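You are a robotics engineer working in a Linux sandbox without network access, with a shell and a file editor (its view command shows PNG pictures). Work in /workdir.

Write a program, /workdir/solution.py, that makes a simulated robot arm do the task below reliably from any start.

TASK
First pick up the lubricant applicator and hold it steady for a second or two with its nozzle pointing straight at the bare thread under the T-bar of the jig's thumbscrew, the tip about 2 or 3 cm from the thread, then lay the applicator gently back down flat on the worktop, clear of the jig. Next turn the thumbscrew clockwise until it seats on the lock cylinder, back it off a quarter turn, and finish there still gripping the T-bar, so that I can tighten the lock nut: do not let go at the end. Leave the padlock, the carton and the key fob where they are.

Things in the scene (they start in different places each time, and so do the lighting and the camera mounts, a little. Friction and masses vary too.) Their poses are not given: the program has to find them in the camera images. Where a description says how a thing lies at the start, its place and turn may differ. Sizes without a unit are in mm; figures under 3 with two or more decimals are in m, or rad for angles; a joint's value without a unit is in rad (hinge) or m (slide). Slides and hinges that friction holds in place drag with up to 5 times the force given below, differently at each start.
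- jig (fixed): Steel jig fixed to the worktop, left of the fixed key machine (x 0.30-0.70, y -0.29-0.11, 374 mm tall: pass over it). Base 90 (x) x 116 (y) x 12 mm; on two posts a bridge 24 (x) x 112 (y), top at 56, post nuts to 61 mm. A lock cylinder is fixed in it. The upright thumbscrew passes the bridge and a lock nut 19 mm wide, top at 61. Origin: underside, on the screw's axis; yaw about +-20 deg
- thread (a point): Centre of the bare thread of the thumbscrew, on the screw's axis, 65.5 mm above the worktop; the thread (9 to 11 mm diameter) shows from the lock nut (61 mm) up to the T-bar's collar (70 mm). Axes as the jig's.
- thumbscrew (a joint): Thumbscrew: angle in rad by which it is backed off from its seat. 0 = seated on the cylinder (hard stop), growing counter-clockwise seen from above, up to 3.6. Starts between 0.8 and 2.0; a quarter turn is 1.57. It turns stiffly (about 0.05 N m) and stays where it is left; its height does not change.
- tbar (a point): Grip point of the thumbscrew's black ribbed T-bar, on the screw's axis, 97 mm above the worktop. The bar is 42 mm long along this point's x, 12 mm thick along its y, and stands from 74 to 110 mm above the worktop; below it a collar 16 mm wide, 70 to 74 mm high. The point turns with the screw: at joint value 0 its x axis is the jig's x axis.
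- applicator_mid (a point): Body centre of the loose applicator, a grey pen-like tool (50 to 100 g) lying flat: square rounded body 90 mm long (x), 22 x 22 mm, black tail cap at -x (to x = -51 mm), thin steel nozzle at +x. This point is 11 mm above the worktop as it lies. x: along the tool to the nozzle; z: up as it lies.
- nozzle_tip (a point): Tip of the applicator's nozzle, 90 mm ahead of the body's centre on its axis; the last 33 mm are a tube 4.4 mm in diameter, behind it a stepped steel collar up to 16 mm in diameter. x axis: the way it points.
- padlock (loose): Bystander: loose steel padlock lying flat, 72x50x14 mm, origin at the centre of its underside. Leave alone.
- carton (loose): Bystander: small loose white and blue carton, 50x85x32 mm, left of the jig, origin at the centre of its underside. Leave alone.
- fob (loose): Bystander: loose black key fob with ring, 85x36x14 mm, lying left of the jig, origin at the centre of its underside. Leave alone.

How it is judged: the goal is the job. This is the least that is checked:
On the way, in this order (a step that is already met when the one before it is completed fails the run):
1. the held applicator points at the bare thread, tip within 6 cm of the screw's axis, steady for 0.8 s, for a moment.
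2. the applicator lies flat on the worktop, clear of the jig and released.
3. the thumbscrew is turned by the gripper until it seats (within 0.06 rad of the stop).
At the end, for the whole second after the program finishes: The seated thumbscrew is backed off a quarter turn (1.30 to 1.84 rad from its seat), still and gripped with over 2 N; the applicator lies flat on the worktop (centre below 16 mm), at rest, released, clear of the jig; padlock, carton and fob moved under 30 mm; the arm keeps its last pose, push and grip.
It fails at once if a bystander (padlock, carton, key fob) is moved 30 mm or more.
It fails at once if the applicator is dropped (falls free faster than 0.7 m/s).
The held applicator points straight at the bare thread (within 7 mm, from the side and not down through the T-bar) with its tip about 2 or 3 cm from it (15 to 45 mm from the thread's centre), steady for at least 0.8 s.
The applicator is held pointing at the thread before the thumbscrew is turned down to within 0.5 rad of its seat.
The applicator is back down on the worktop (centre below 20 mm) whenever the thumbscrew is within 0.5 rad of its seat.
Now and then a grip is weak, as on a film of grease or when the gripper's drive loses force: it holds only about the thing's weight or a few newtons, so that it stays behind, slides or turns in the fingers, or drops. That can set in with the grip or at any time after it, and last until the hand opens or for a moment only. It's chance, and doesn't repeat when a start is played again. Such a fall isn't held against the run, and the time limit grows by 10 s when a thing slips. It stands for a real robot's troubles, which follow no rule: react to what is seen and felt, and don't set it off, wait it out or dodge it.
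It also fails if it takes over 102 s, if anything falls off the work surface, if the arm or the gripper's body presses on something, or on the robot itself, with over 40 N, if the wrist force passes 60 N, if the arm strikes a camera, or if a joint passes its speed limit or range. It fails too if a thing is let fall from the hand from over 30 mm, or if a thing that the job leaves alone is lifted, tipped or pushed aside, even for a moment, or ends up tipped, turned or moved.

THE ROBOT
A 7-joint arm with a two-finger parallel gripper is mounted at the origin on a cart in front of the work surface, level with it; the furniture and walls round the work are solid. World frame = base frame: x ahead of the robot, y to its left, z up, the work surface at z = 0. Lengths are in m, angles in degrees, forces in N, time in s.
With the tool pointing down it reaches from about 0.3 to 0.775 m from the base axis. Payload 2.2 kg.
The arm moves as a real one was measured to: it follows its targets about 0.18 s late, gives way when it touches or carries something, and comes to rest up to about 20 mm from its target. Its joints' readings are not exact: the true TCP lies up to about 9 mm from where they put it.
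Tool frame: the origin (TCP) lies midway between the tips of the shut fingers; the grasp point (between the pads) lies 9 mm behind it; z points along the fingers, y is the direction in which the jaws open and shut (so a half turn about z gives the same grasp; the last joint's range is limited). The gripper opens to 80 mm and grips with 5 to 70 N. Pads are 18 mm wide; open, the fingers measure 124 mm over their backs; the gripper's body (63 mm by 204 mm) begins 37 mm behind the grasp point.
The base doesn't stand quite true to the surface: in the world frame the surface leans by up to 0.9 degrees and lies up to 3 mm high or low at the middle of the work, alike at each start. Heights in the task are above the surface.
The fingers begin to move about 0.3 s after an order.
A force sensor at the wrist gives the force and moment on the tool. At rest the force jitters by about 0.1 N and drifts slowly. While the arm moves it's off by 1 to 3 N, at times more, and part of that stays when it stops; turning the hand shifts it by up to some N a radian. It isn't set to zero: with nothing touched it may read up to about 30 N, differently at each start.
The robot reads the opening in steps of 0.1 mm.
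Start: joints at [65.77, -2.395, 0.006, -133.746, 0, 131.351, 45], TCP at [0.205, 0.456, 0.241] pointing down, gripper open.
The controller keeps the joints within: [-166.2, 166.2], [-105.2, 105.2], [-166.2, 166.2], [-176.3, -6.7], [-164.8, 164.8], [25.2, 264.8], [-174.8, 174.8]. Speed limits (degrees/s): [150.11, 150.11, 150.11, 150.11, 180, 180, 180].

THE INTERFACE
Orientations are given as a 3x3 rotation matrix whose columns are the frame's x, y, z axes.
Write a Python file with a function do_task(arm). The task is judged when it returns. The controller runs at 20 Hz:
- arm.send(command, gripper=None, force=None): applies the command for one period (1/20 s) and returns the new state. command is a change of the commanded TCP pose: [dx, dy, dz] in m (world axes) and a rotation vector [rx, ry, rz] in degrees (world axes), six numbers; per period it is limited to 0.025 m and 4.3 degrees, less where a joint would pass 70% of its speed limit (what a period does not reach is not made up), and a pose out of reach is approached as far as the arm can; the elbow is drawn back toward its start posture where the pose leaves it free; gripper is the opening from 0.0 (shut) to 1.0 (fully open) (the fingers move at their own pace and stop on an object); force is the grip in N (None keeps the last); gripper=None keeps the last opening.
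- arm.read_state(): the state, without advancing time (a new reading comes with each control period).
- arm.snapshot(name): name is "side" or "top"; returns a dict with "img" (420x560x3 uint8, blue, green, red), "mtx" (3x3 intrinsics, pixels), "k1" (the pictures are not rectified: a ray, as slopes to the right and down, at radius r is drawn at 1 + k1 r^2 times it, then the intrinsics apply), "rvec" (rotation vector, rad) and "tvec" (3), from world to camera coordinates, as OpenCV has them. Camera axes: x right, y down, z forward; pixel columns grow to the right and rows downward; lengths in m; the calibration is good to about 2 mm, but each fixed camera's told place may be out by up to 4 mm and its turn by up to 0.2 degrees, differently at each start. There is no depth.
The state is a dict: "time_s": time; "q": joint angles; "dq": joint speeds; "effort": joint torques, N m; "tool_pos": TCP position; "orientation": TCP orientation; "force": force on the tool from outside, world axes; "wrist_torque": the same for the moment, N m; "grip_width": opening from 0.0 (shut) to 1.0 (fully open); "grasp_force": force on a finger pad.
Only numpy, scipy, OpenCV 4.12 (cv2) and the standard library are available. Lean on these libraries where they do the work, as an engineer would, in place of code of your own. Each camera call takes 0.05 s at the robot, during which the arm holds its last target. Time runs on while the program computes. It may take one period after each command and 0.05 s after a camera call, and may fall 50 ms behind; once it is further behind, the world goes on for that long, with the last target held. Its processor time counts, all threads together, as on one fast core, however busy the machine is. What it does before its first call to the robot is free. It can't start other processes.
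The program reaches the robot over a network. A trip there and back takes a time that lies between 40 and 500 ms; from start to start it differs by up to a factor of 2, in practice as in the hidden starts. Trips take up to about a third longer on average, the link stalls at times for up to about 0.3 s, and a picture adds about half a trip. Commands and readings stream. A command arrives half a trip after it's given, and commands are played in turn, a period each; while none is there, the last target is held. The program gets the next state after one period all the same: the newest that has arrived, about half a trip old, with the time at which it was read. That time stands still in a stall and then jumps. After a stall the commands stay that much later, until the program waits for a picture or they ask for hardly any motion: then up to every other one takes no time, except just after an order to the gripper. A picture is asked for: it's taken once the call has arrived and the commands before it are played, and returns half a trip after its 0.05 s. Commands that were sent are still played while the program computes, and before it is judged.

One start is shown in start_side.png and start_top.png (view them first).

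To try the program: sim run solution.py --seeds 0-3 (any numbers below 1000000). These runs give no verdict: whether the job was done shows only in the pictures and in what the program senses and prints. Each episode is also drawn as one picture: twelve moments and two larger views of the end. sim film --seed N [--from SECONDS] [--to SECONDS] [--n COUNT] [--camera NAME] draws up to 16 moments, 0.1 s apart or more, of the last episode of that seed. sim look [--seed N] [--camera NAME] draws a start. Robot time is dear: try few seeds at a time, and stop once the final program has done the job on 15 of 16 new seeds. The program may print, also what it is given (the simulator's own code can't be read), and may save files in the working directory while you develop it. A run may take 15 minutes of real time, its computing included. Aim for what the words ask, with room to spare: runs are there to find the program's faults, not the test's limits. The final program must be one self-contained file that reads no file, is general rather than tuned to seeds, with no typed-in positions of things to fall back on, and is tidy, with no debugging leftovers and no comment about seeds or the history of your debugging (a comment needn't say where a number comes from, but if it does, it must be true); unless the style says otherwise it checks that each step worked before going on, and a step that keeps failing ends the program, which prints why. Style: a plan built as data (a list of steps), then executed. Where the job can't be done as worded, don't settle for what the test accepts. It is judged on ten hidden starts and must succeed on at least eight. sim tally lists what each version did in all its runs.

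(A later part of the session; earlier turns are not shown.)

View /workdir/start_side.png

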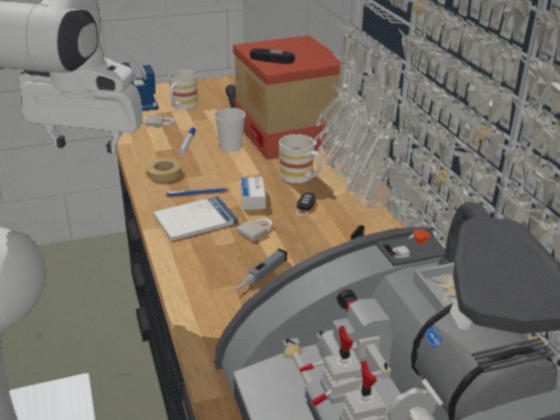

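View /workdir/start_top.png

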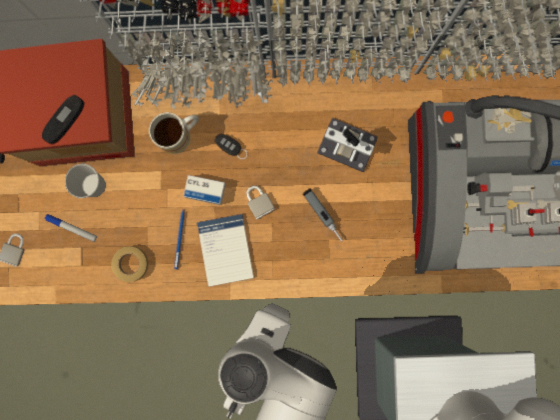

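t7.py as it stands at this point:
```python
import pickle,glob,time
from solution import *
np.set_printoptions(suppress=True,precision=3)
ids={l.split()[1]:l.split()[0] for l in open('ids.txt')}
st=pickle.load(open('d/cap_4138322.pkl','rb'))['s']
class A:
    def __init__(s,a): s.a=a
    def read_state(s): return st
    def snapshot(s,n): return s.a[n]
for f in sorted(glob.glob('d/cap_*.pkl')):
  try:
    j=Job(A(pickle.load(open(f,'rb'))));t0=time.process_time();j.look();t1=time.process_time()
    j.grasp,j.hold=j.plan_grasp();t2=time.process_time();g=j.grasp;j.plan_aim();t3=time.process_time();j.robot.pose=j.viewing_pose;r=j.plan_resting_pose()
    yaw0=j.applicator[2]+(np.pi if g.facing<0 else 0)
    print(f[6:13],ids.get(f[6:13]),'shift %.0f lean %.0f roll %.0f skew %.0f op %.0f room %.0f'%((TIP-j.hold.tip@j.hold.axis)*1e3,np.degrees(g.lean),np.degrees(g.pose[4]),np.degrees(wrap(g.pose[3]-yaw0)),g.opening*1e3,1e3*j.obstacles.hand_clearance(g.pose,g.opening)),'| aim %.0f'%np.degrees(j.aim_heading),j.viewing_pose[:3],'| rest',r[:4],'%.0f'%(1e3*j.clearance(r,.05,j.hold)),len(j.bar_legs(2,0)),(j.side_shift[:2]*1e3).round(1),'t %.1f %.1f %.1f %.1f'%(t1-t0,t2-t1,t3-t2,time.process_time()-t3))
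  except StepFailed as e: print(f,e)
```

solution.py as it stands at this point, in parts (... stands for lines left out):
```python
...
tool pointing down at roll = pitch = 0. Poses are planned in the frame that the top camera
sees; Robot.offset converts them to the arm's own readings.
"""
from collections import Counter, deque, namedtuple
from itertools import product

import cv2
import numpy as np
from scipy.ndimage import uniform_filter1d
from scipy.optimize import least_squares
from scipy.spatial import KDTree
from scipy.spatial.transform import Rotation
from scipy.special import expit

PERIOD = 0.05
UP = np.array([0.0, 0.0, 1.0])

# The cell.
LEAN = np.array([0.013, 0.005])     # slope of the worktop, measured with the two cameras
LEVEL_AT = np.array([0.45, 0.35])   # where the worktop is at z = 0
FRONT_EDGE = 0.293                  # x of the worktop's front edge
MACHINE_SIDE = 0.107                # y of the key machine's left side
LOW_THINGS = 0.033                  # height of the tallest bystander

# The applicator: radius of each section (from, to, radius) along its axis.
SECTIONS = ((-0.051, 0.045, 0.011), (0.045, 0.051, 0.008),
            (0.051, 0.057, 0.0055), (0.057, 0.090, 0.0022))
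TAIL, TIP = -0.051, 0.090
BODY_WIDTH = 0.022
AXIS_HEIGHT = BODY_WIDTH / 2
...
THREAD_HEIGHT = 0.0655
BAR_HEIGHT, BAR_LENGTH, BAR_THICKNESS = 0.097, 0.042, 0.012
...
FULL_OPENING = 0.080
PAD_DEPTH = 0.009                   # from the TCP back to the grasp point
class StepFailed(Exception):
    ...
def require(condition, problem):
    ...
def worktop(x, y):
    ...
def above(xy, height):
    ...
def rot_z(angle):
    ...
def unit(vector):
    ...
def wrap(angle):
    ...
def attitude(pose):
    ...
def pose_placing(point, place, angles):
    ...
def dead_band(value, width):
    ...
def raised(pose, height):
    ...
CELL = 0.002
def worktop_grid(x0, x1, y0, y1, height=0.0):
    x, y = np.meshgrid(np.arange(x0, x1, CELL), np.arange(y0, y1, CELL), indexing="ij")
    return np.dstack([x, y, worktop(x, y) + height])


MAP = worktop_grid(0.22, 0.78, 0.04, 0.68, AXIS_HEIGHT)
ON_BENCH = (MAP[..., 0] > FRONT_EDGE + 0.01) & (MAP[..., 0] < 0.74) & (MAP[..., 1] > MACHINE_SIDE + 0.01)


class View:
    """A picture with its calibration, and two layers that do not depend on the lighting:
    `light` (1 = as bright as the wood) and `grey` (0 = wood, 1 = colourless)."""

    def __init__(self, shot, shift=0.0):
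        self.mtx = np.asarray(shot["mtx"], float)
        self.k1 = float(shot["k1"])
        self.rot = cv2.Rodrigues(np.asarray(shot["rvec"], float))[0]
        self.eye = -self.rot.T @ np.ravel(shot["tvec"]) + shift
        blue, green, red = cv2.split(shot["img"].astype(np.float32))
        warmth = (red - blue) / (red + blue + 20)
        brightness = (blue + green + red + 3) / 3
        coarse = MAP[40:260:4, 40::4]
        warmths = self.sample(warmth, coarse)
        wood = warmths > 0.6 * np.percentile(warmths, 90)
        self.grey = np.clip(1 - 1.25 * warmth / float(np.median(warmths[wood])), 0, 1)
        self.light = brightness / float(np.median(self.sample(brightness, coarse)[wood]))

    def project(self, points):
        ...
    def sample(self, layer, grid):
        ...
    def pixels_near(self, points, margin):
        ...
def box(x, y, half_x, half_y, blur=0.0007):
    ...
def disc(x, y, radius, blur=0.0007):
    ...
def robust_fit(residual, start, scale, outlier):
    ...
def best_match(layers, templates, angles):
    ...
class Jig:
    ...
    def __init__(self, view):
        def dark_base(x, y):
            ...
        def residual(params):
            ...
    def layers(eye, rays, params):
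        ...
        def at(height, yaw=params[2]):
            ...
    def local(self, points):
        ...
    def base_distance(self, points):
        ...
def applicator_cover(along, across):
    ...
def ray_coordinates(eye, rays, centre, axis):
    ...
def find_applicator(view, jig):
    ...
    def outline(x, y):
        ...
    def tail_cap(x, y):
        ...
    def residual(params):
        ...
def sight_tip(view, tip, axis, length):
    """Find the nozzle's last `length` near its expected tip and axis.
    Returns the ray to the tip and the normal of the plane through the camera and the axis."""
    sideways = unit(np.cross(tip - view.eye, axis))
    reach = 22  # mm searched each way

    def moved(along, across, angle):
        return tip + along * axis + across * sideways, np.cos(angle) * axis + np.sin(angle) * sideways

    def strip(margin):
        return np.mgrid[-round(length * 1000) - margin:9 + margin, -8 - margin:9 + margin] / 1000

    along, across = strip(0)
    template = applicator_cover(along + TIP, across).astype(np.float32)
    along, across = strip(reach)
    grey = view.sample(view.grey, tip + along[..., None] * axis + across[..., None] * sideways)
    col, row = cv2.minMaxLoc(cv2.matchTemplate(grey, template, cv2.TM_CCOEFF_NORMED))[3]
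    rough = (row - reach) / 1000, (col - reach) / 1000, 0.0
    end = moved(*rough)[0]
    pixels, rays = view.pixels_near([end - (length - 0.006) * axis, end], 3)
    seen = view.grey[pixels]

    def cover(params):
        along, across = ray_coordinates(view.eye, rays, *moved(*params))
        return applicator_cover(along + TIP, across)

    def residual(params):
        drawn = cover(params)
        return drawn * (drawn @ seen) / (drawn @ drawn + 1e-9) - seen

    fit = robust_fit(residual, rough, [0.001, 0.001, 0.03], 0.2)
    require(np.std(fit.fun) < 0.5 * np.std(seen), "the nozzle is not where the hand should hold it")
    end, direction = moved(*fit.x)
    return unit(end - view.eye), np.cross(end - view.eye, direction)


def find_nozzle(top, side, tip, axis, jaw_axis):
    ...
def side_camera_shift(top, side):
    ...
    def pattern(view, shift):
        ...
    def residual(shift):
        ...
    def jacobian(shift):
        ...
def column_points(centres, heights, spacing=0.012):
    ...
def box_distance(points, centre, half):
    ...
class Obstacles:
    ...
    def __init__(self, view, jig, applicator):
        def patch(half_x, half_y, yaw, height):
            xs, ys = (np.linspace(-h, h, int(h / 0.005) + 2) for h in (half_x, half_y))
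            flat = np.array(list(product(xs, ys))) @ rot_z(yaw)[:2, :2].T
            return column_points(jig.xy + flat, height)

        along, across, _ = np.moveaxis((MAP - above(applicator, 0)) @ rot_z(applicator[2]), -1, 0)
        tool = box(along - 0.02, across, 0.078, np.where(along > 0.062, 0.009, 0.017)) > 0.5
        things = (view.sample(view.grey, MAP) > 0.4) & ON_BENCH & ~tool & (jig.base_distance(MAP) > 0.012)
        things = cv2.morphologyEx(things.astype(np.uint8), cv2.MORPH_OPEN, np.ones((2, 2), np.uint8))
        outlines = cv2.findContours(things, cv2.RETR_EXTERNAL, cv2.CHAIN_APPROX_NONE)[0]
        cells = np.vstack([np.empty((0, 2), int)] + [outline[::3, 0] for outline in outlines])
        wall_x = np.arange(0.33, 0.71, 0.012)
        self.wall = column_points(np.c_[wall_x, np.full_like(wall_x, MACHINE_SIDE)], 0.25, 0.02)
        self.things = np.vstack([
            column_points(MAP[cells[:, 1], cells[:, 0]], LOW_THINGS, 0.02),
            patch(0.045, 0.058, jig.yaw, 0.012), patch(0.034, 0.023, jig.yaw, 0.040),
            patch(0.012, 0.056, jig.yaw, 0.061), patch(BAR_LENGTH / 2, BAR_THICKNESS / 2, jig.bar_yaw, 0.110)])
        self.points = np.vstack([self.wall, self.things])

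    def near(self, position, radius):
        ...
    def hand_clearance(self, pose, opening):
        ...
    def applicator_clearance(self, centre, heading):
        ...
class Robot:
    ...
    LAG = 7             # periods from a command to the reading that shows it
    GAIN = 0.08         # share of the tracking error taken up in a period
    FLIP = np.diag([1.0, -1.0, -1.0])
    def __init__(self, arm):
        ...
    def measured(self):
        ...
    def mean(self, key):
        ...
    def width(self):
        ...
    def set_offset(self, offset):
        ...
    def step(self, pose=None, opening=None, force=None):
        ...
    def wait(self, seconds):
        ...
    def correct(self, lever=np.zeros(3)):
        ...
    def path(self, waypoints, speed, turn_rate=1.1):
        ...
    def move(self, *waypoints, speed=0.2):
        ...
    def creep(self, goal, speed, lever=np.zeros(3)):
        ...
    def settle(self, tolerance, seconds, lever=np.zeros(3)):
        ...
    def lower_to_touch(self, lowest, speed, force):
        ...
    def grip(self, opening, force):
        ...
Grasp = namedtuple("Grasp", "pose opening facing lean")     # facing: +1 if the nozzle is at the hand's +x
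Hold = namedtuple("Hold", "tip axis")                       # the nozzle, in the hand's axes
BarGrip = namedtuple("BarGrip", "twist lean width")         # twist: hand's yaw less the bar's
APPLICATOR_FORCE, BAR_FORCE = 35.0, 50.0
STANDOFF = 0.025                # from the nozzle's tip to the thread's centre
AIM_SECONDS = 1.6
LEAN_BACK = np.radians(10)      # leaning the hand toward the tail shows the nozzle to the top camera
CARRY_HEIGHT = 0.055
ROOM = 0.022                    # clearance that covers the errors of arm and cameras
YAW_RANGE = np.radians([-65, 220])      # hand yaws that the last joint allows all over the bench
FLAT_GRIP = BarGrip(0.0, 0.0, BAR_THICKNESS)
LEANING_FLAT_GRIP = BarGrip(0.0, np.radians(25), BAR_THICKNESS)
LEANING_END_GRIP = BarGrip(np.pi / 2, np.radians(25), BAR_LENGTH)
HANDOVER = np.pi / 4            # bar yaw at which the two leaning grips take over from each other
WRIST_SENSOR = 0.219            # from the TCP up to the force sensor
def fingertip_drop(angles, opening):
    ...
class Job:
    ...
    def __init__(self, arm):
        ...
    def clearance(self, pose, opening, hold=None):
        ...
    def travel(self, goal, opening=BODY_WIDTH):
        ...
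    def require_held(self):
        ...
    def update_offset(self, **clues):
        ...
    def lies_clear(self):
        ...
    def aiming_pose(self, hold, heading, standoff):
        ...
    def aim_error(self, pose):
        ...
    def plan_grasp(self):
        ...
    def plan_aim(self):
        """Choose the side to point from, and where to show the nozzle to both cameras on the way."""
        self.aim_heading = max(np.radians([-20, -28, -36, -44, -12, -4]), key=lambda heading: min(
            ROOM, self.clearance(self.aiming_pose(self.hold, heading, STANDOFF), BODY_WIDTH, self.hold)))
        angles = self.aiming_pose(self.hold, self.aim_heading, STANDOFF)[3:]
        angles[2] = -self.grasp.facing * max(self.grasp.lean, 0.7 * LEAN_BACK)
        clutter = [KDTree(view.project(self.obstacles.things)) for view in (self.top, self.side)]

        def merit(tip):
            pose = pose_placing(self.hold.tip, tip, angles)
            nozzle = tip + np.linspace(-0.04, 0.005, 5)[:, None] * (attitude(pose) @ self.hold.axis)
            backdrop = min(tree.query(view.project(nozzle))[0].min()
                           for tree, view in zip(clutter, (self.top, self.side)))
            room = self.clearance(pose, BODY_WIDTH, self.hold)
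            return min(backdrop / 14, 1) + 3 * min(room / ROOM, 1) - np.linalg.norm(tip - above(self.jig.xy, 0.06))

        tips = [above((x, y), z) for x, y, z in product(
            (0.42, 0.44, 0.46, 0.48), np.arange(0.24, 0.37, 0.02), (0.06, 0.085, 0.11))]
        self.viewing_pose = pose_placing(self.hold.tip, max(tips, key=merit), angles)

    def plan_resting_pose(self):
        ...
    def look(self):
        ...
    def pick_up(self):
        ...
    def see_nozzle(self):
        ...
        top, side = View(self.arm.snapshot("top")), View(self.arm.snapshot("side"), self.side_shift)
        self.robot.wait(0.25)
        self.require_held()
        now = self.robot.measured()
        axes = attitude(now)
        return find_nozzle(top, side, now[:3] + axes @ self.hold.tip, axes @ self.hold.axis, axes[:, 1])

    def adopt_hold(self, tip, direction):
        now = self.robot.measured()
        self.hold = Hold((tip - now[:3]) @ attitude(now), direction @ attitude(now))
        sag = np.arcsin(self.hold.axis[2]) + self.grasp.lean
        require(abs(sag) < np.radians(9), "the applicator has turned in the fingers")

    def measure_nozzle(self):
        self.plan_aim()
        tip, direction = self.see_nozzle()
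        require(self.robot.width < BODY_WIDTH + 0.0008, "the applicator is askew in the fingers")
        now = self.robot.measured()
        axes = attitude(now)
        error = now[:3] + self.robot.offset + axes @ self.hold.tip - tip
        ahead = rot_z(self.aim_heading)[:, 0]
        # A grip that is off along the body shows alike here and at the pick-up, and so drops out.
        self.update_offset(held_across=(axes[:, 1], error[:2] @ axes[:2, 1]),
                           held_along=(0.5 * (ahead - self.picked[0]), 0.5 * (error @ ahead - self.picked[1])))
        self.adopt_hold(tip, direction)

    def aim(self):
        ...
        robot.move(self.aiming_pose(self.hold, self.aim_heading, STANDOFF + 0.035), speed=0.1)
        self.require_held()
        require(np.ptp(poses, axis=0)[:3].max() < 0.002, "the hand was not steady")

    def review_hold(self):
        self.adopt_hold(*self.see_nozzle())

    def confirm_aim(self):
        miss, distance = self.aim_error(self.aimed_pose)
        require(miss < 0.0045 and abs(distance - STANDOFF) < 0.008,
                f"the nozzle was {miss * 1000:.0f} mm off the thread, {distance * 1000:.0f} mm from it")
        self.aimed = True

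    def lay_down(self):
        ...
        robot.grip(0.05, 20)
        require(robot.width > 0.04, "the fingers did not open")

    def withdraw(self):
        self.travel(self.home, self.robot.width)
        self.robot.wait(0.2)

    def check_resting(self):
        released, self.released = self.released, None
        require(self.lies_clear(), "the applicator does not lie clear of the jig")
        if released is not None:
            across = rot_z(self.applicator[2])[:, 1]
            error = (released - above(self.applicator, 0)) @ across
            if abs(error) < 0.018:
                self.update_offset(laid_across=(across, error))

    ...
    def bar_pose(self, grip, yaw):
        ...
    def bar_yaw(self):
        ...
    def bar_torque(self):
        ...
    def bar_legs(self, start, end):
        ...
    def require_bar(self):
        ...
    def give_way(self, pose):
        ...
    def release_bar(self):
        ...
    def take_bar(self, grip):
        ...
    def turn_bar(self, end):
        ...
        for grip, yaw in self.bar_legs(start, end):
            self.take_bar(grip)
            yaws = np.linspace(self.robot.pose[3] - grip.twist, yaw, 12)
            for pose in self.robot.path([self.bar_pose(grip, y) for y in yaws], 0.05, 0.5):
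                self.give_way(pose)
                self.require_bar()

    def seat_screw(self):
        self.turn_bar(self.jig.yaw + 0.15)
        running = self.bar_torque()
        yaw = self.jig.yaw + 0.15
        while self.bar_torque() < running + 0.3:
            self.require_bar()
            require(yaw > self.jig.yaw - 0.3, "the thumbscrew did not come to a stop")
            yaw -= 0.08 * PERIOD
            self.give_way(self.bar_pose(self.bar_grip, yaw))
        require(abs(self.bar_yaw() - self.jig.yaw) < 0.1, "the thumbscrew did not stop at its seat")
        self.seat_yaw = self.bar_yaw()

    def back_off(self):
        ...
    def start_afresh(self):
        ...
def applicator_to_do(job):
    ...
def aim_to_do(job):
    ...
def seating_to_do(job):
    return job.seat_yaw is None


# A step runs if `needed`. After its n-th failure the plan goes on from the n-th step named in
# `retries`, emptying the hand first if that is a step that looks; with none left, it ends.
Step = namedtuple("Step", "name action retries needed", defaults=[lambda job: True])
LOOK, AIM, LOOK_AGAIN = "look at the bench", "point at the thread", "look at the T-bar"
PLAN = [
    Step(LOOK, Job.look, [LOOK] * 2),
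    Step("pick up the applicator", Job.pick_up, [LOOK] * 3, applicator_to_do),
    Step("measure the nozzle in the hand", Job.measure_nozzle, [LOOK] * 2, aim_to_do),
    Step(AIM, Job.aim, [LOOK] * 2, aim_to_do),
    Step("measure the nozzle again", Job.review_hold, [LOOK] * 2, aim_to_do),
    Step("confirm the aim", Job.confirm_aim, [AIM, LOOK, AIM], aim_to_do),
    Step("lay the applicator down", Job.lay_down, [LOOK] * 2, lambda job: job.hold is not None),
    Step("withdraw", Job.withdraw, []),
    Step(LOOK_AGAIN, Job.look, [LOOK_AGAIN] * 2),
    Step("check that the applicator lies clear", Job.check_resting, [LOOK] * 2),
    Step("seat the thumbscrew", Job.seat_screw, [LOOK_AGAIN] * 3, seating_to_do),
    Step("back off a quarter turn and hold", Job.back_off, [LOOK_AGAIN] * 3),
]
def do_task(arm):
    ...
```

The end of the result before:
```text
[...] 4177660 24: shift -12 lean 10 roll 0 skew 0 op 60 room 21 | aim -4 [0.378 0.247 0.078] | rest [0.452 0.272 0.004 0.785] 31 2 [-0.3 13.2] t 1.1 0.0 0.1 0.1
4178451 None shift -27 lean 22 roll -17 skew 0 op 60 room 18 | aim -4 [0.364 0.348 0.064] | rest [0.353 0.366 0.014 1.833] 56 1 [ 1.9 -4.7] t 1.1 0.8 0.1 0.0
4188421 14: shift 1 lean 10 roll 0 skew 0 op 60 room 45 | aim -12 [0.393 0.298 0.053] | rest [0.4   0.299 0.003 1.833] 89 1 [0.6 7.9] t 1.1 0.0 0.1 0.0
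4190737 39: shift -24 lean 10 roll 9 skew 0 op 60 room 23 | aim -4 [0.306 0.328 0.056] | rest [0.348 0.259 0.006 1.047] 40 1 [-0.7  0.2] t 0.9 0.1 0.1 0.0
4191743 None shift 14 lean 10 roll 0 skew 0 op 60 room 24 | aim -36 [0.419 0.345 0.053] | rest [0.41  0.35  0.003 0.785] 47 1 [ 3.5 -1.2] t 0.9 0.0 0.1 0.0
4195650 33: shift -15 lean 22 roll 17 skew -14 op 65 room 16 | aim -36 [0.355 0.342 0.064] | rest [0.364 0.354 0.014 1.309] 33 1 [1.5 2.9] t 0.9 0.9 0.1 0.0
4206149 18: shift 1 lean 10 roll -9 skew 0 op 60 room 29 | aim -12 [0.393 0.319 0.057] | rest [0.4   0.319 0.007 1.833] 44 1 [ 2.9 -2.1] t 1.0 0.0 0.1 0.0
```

```bash
cd /workdir; cat > t8.py <<'E'
import pickle,glob,time
from solution import *
T=[]
for i in '4020213 3770537 3806885 3926692 3967757 3868601 3985675 4177660'.split():
    a=pickle.load(open('d/cap_%s.pkl'%i,'rb'));v=View(a['top']);j=Jig(v);p=find_applicator(v,j);o=Obstacles(v,j,p)
    im=cv2.resize(a['top']['img'],None,fx=2,fy=2,interpolation=cv2.INTER_CUBIC)
    for u in v.project(o.things): cv2.circle(im,tuple((u*2+.5).round().astype(int)),1,(0,255,0),-1)
    T.append(im[200:620,400:860])
a=pickle.load(open('d/cap_4020213.pkl','rb'))
g=np.hstack([a['top']['img'][:,:460],a['side']['img'][:,:460]]+[cv2.cvtColor((View(a[k]).grey*255).astype('u1'),8)[:,:460] for k in('top','side')])
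cv2.imwrite('pics/a.png',np.vstack([np.hstack(T[:4]),np.hstack(T[4:]),g]))
E
python3 t8.py
```

View /workdir/pics/a.png

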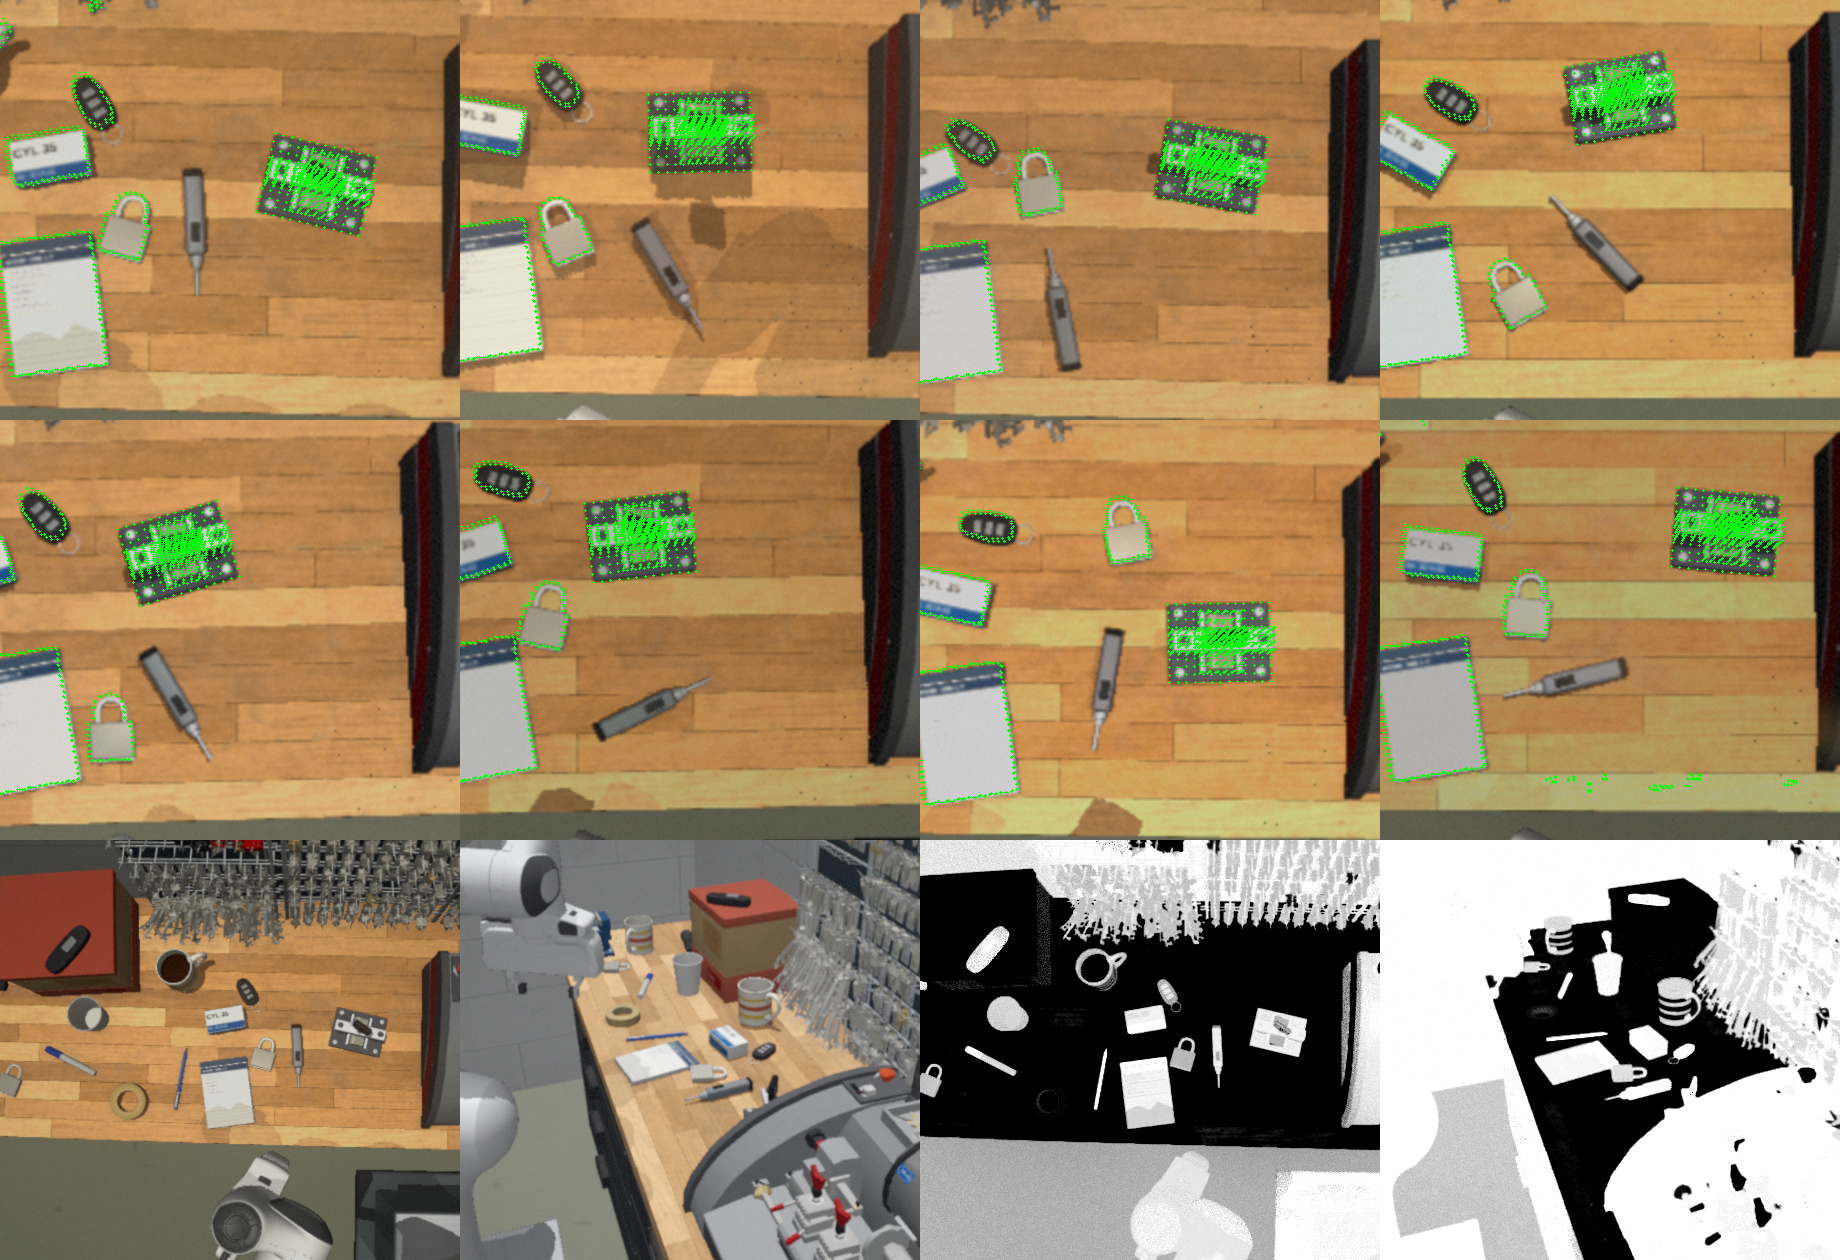

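```bash
cd /workdir; cat > ed.py <<'E'
def edit(*pairs):
    s=open('solution.py').read()
    for a,b in zip(pairs[::2],pairs[1::2]):
        assert s.count(a)==1,(s.count(a),a)
        s=s.replace(a,b)
    open('solution.py','w').write(s)
E
python3 - <<'E'
from ed import edit
edit('''LOW_THINGS = 0.033                  # height of the tallest bystander
''','''CARTON_HEIGHT, FLAT_THINGS_HEIGHT = 0.032, 0.014
''',
'''        self.light = brightness /''','''        self.blue = (warmth < -0.3).astype(np.float32)
        self.light = brightness /''',
'''and two layers that do not depend on the lighting:
    `light` (1 = as bright as the wood) and `grey` (0 = wood, 1 = colourless)."""''','''and layers that depend little on the lighting:
    `light` (1 = as bright as the wood), `grey` (0 = wood, 1 = colourless) and `blue`."""''',
'''+ [outline[::3, 0] for outline in outlines])
''','''+ [o[::3, 0] for o in outlines if cv2.contourArea(o) > 40])
        from_blue = CELL * distance_transform_edt(view.sample(view.blue, MAP) < 0.9)
        heights = np.where(from_blue < 0.06, CARTON_HEIGHT, FLAT_THINGS_HEIGHT)
''',
"LOW_THINGS, 0.02)","heights[cells[:, 1], cells[:, 0]], 0.02)",
"import uniform_filter1d","import distance_transform_edt, uniform_filter1d",
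"> 0.4) & ON_BENCH","> 0.45) & ON_BENCH",
"ROOM, self.clearance(self.aiming_pose(self.hold, heading, STANDOFF), BODY_WIDTH, self.hold)))","ROOM, self.clearance(self.aiming_pose(self.hold, heading, STANDOFF), BODY_WIDTH)))",
"[-20, -28, -36, -44, -12, -4]","[-20, -28, -36, -44]",
'''    seen = view.grey[pixels]

    def cover(params):
        along, across = ray_coordinates(view.eye, rays, *moved(*params))
        return applicator_cover(along + TIP, across)

    def residual(params):
        drawn = cover(params)
''','''    seen = view.grey[pixels] - view.grey[pixels].mean()

    def residual(params):
        along, across = ray_coordinates(view.eye, rays, *moved(*params))
        drawn = applicator_cover(along + TIP, across)
        drawn -= drawn.mean()
''')
E
cat > dev.py <<'E'

import sys
_E={}
_w=Robot.wait
def _wait(s,t):
    _w(s,t);f=sys._getframe(1)
    if f.f_code.co_name=='aim':
        j=f.f_locals['self'];a=j.arm.snapshot('top');b=j.arm.snapshot('side')
        _E.setdefault('aim',[]).append((a,b,j.side_shift,j.jig.xy,tuple(j.hold),s.measured()))
        pickle.dump(_E,open('/workdir/d/A_%d.pkl'%int(abs(a['tvec'].ravel()[0])*1e7),'wb'))
Robot.wait=_wait
np.set_printoptions(suppress=True,precision=1)
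def _hook(name,fn):
    o=getattr(Job,name)
    def w(s,*a,**k):
        try: return o(s,*a,**k)
        finally:
            try: print('      ',name,fn(s))
            except Exception as e: print('hook',e)
    setattr(Job,name,w)
    for i,st in enumerate(PLAN):
        if st.action is o: PLAN[i]=st._replace(action=w)
_hook('pick_up',lambda j:(j.grasp.pose[:3]*1e3,np.degrees(j.grasp.pose[3:]),'w',round(j.robot.width*1e3,1),'off',j.robot.offset*1e3,'tip',j.hold.tip*1e3))
_hook('adopt_hold',lambda j:('tip',j.hold.tip*1e3,'sag %.1f'%np.degrees(np.arcsin(j.hold.axis[2])+j.grasp.lean),'off',j.robot.offset*1e3))
_hook('aim',lambda j:np.array(j.aim_error(j.aimed_pose))*1e3)
_hook('confirm_aim',lambda j:np.array(j.aim_error(j.aimed_pose))*1e3)
_hook('check_resting',lambda j:('off',j.robot.offset*1e3,j.applicator*[1e3,1e3,57.3]))
_hook('seat_screw',lambda j:('seat-jig %.1f'%np.degrees(j.seat_yaw-j.jig.yaw),j.jig.xy*1e3,'F',j.robot.mean('force')-j.free_force,'at',(j.robot.measured()[:2]-j.jig.xy)*1e3))
_hook('back_off',lambda j:('turn %.1f'%np.degrees(j.bar_yaw()-j.jig.yaw),'F',j.robot.mean('force')-j.free_force,round(j.robot.width*1e3,1),round(j.robot.state['grasp_force'])))
E
cat > run.sh <<'E'
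cat solution.py dev.py logw.py > devrun.py; sim run devrun.py --seeds $1 | sed 's/array//g'
E
OMP_NUM_THREADS=1 python3 t7.py | grep -v "shift 1 lean 10 roll 0 skew 0"; sh run.sh 27
```

```text
3826188 None shift -1 lean 10 roll -17 skew -28 op 72 room 15 | aim -20 [0.355 0.311 0.064] | rest [0.36  0.319 0.014 1.047] 50 1 [-3.  -5.1] t 0.9 1.4 0.1 0.0
3919972 20: shift 1 lean 10 roll 0 skew -0 op 60 room 58 | aim -20 [0.397 0.33  0.053] | rest [0.4   0.339 0.003 1.833] 46 1 [-1.6  1.5] t 0.9 0.0 0.1 0.0
3967757 28: shift 26 lean 10 roll 9 skew 0 op 50 room 22 | aim -20 [0.42  0.382 0.057] | rest [0.427 0.295 0.007 1.833] 43 1 [2.  5.6] t 1.0 0.1 0.1 0.0
3985675 22: shift 24 lean -12 roll 0 skew 0 op 60 room 26 | aim -20 [0.363 0.281 0.031] | rest [0.354 0.317 0.003 1.309] 30 1 [ 0.9 -2.8] t 1.2 0.1 0.2 0.1
4020213 40: shift 13 lean 0 roll 0 skew 0 op 60 room 9 | aim -20 [0.389 0.306 0.043] | rest [0.383 0.307 0.003 1.833] 37 1 [-11.4 -10.7] t 1.0 0.8 0.1 0.0
4050538 None shift 14 lean 10 roll 0 skew 0 op 60 room 27 | aim -20 [0.409 0.326 0.053] | rest [0.404 0.306 0.003 1.833] 55 1 [-4.6  8.8] t 1.1 0.0 0.1 0.0
4067746 16: shift 0 lean 0 roll 0 skew 0 op 60 room 27 | aim -20 [0.377 0.33  0.042] | rest [0.38  0.3   0.003 0.785] 59 1 [-2.5  0.7] t 1.2 0.0 0.1 0.0
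4093185 None shift -22 lean 22 roll 0 skew 14 op 65 room 20 | aim -20 [0.374 0.278 0.053] | rest [0.374 0.302 0.003 1.833] 56 1 [-2.2  3.9] t 1.0 0.4 0.1 0.0
4096316 None shift -24 lean 10 roll 0 skew -28 op 72 room 15 | aim -20 [0.373 0.319 0.053] | rest [0.363 0.283 0.003 0.785] 57 1 [ 0.4 -2.9] t 1.2 1.6 0.1 0.0
4156861 17: shift 1 lean 10 roll 0 skew -0 op 60 room 51 | aim -20 [0.397 0.29  0.053] | rest [0.4   0.299 0.003 1.833] 67 1 [0.6 8.3] t 1.4 0.0 0.1 0.0
4160214 36: shift -0 lean 10 roll -17 skew 0 op 60 room 20 | aim -20 [0.335 0.351 0.062] | rest [0.36  0.36  0.012 1.833] 31 1 [-4.1 -3.1] t 1.5 0.1 0.2 0.0
4178451 None shift -27 lean 22 roll -17 skew 0 op 60 room 18 | aim -20 [0.371 0.4   0.064] | rest [0.373 0.406 0.014 1.833] 37 1 [ 1.9 -4.7] t 1.6 1.1 0.1 0.0
4190737 39: shift -24 lean 10 roll 0 skew 0 op 60 room 24 | aim -20 [0.313 0.359 0.053] | rest [0.359 0.368 0.003 0.524] 41 1 [-0.7  0.2] t 1.5 0.0 0.2 0.1
4195650 33: shift -15 lean 22 roll 17 skew -14 op 65 room 16 | aim -20 [0.342 0.316 0.064] | rest [0.356 0.334 0.014 1.833] 32 1 [1.5 2.9] t 1.8 1.3 0.2 0.0
seed 27: stopped at 43.58 s: the arm or the gripper's body pressed on something with over 40 N (gripper body/arm wrist3 on key_rack_2_c0) (43.58 s, 0.64 s of it while the program computed)
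  peaks (forces smoothed over 0.04 s; joint_speed as a share of its limit): {'wrist_N': 25.24, 'joint_speed': 0.43}
  printed:
      0.0 s  look at the bench: done
           pick_up (([449.3, 263.7,   3.7]), ([ 69.4,   0. , -10. ]), 'w', 22.0, 'off', ([0. , 0. , 4.4]), 'tip', ([88.6, -0. , -7.8]))
     11.3 s  pick up the applicator: done
           adopt_hold ('tip', ([91.5, -0.4, -8.8]), 'sag -1.0', 'off', ([3.1, 4.6, 4.4]))
     14.7 s  measure the nozzle in the hand: done
           aim [ 1.4 23.7]
     22.1 s  point at the thread: done
           adopt_hold ('tip', ([91.9, -0.7, -8.5]), 'sag -0.5', 'off', ([3.1, 4.6, 4.4]))
     24.5 s  measure the nozzle again: done
           confirm_aim [ 1.  23.3]
     24.5 s  confirm the aim: done
     30.1 s  lay the applicator down: done
     32.6 s  withdraw: done
     32.6 s  look at the T-bar: done
           check_resting ('off', ([1.4, 5.1, 4.4]), ([383.6, 300.3,  43.8]))
     32.6 s  check that the applicator lies clear: done
    hook unsupported operand type(s) for -: 'NoneType' and 'float'
    ID 3723223
seed 27 drawn, picture: /workdir/pics/film_48_27.png
1 run
```

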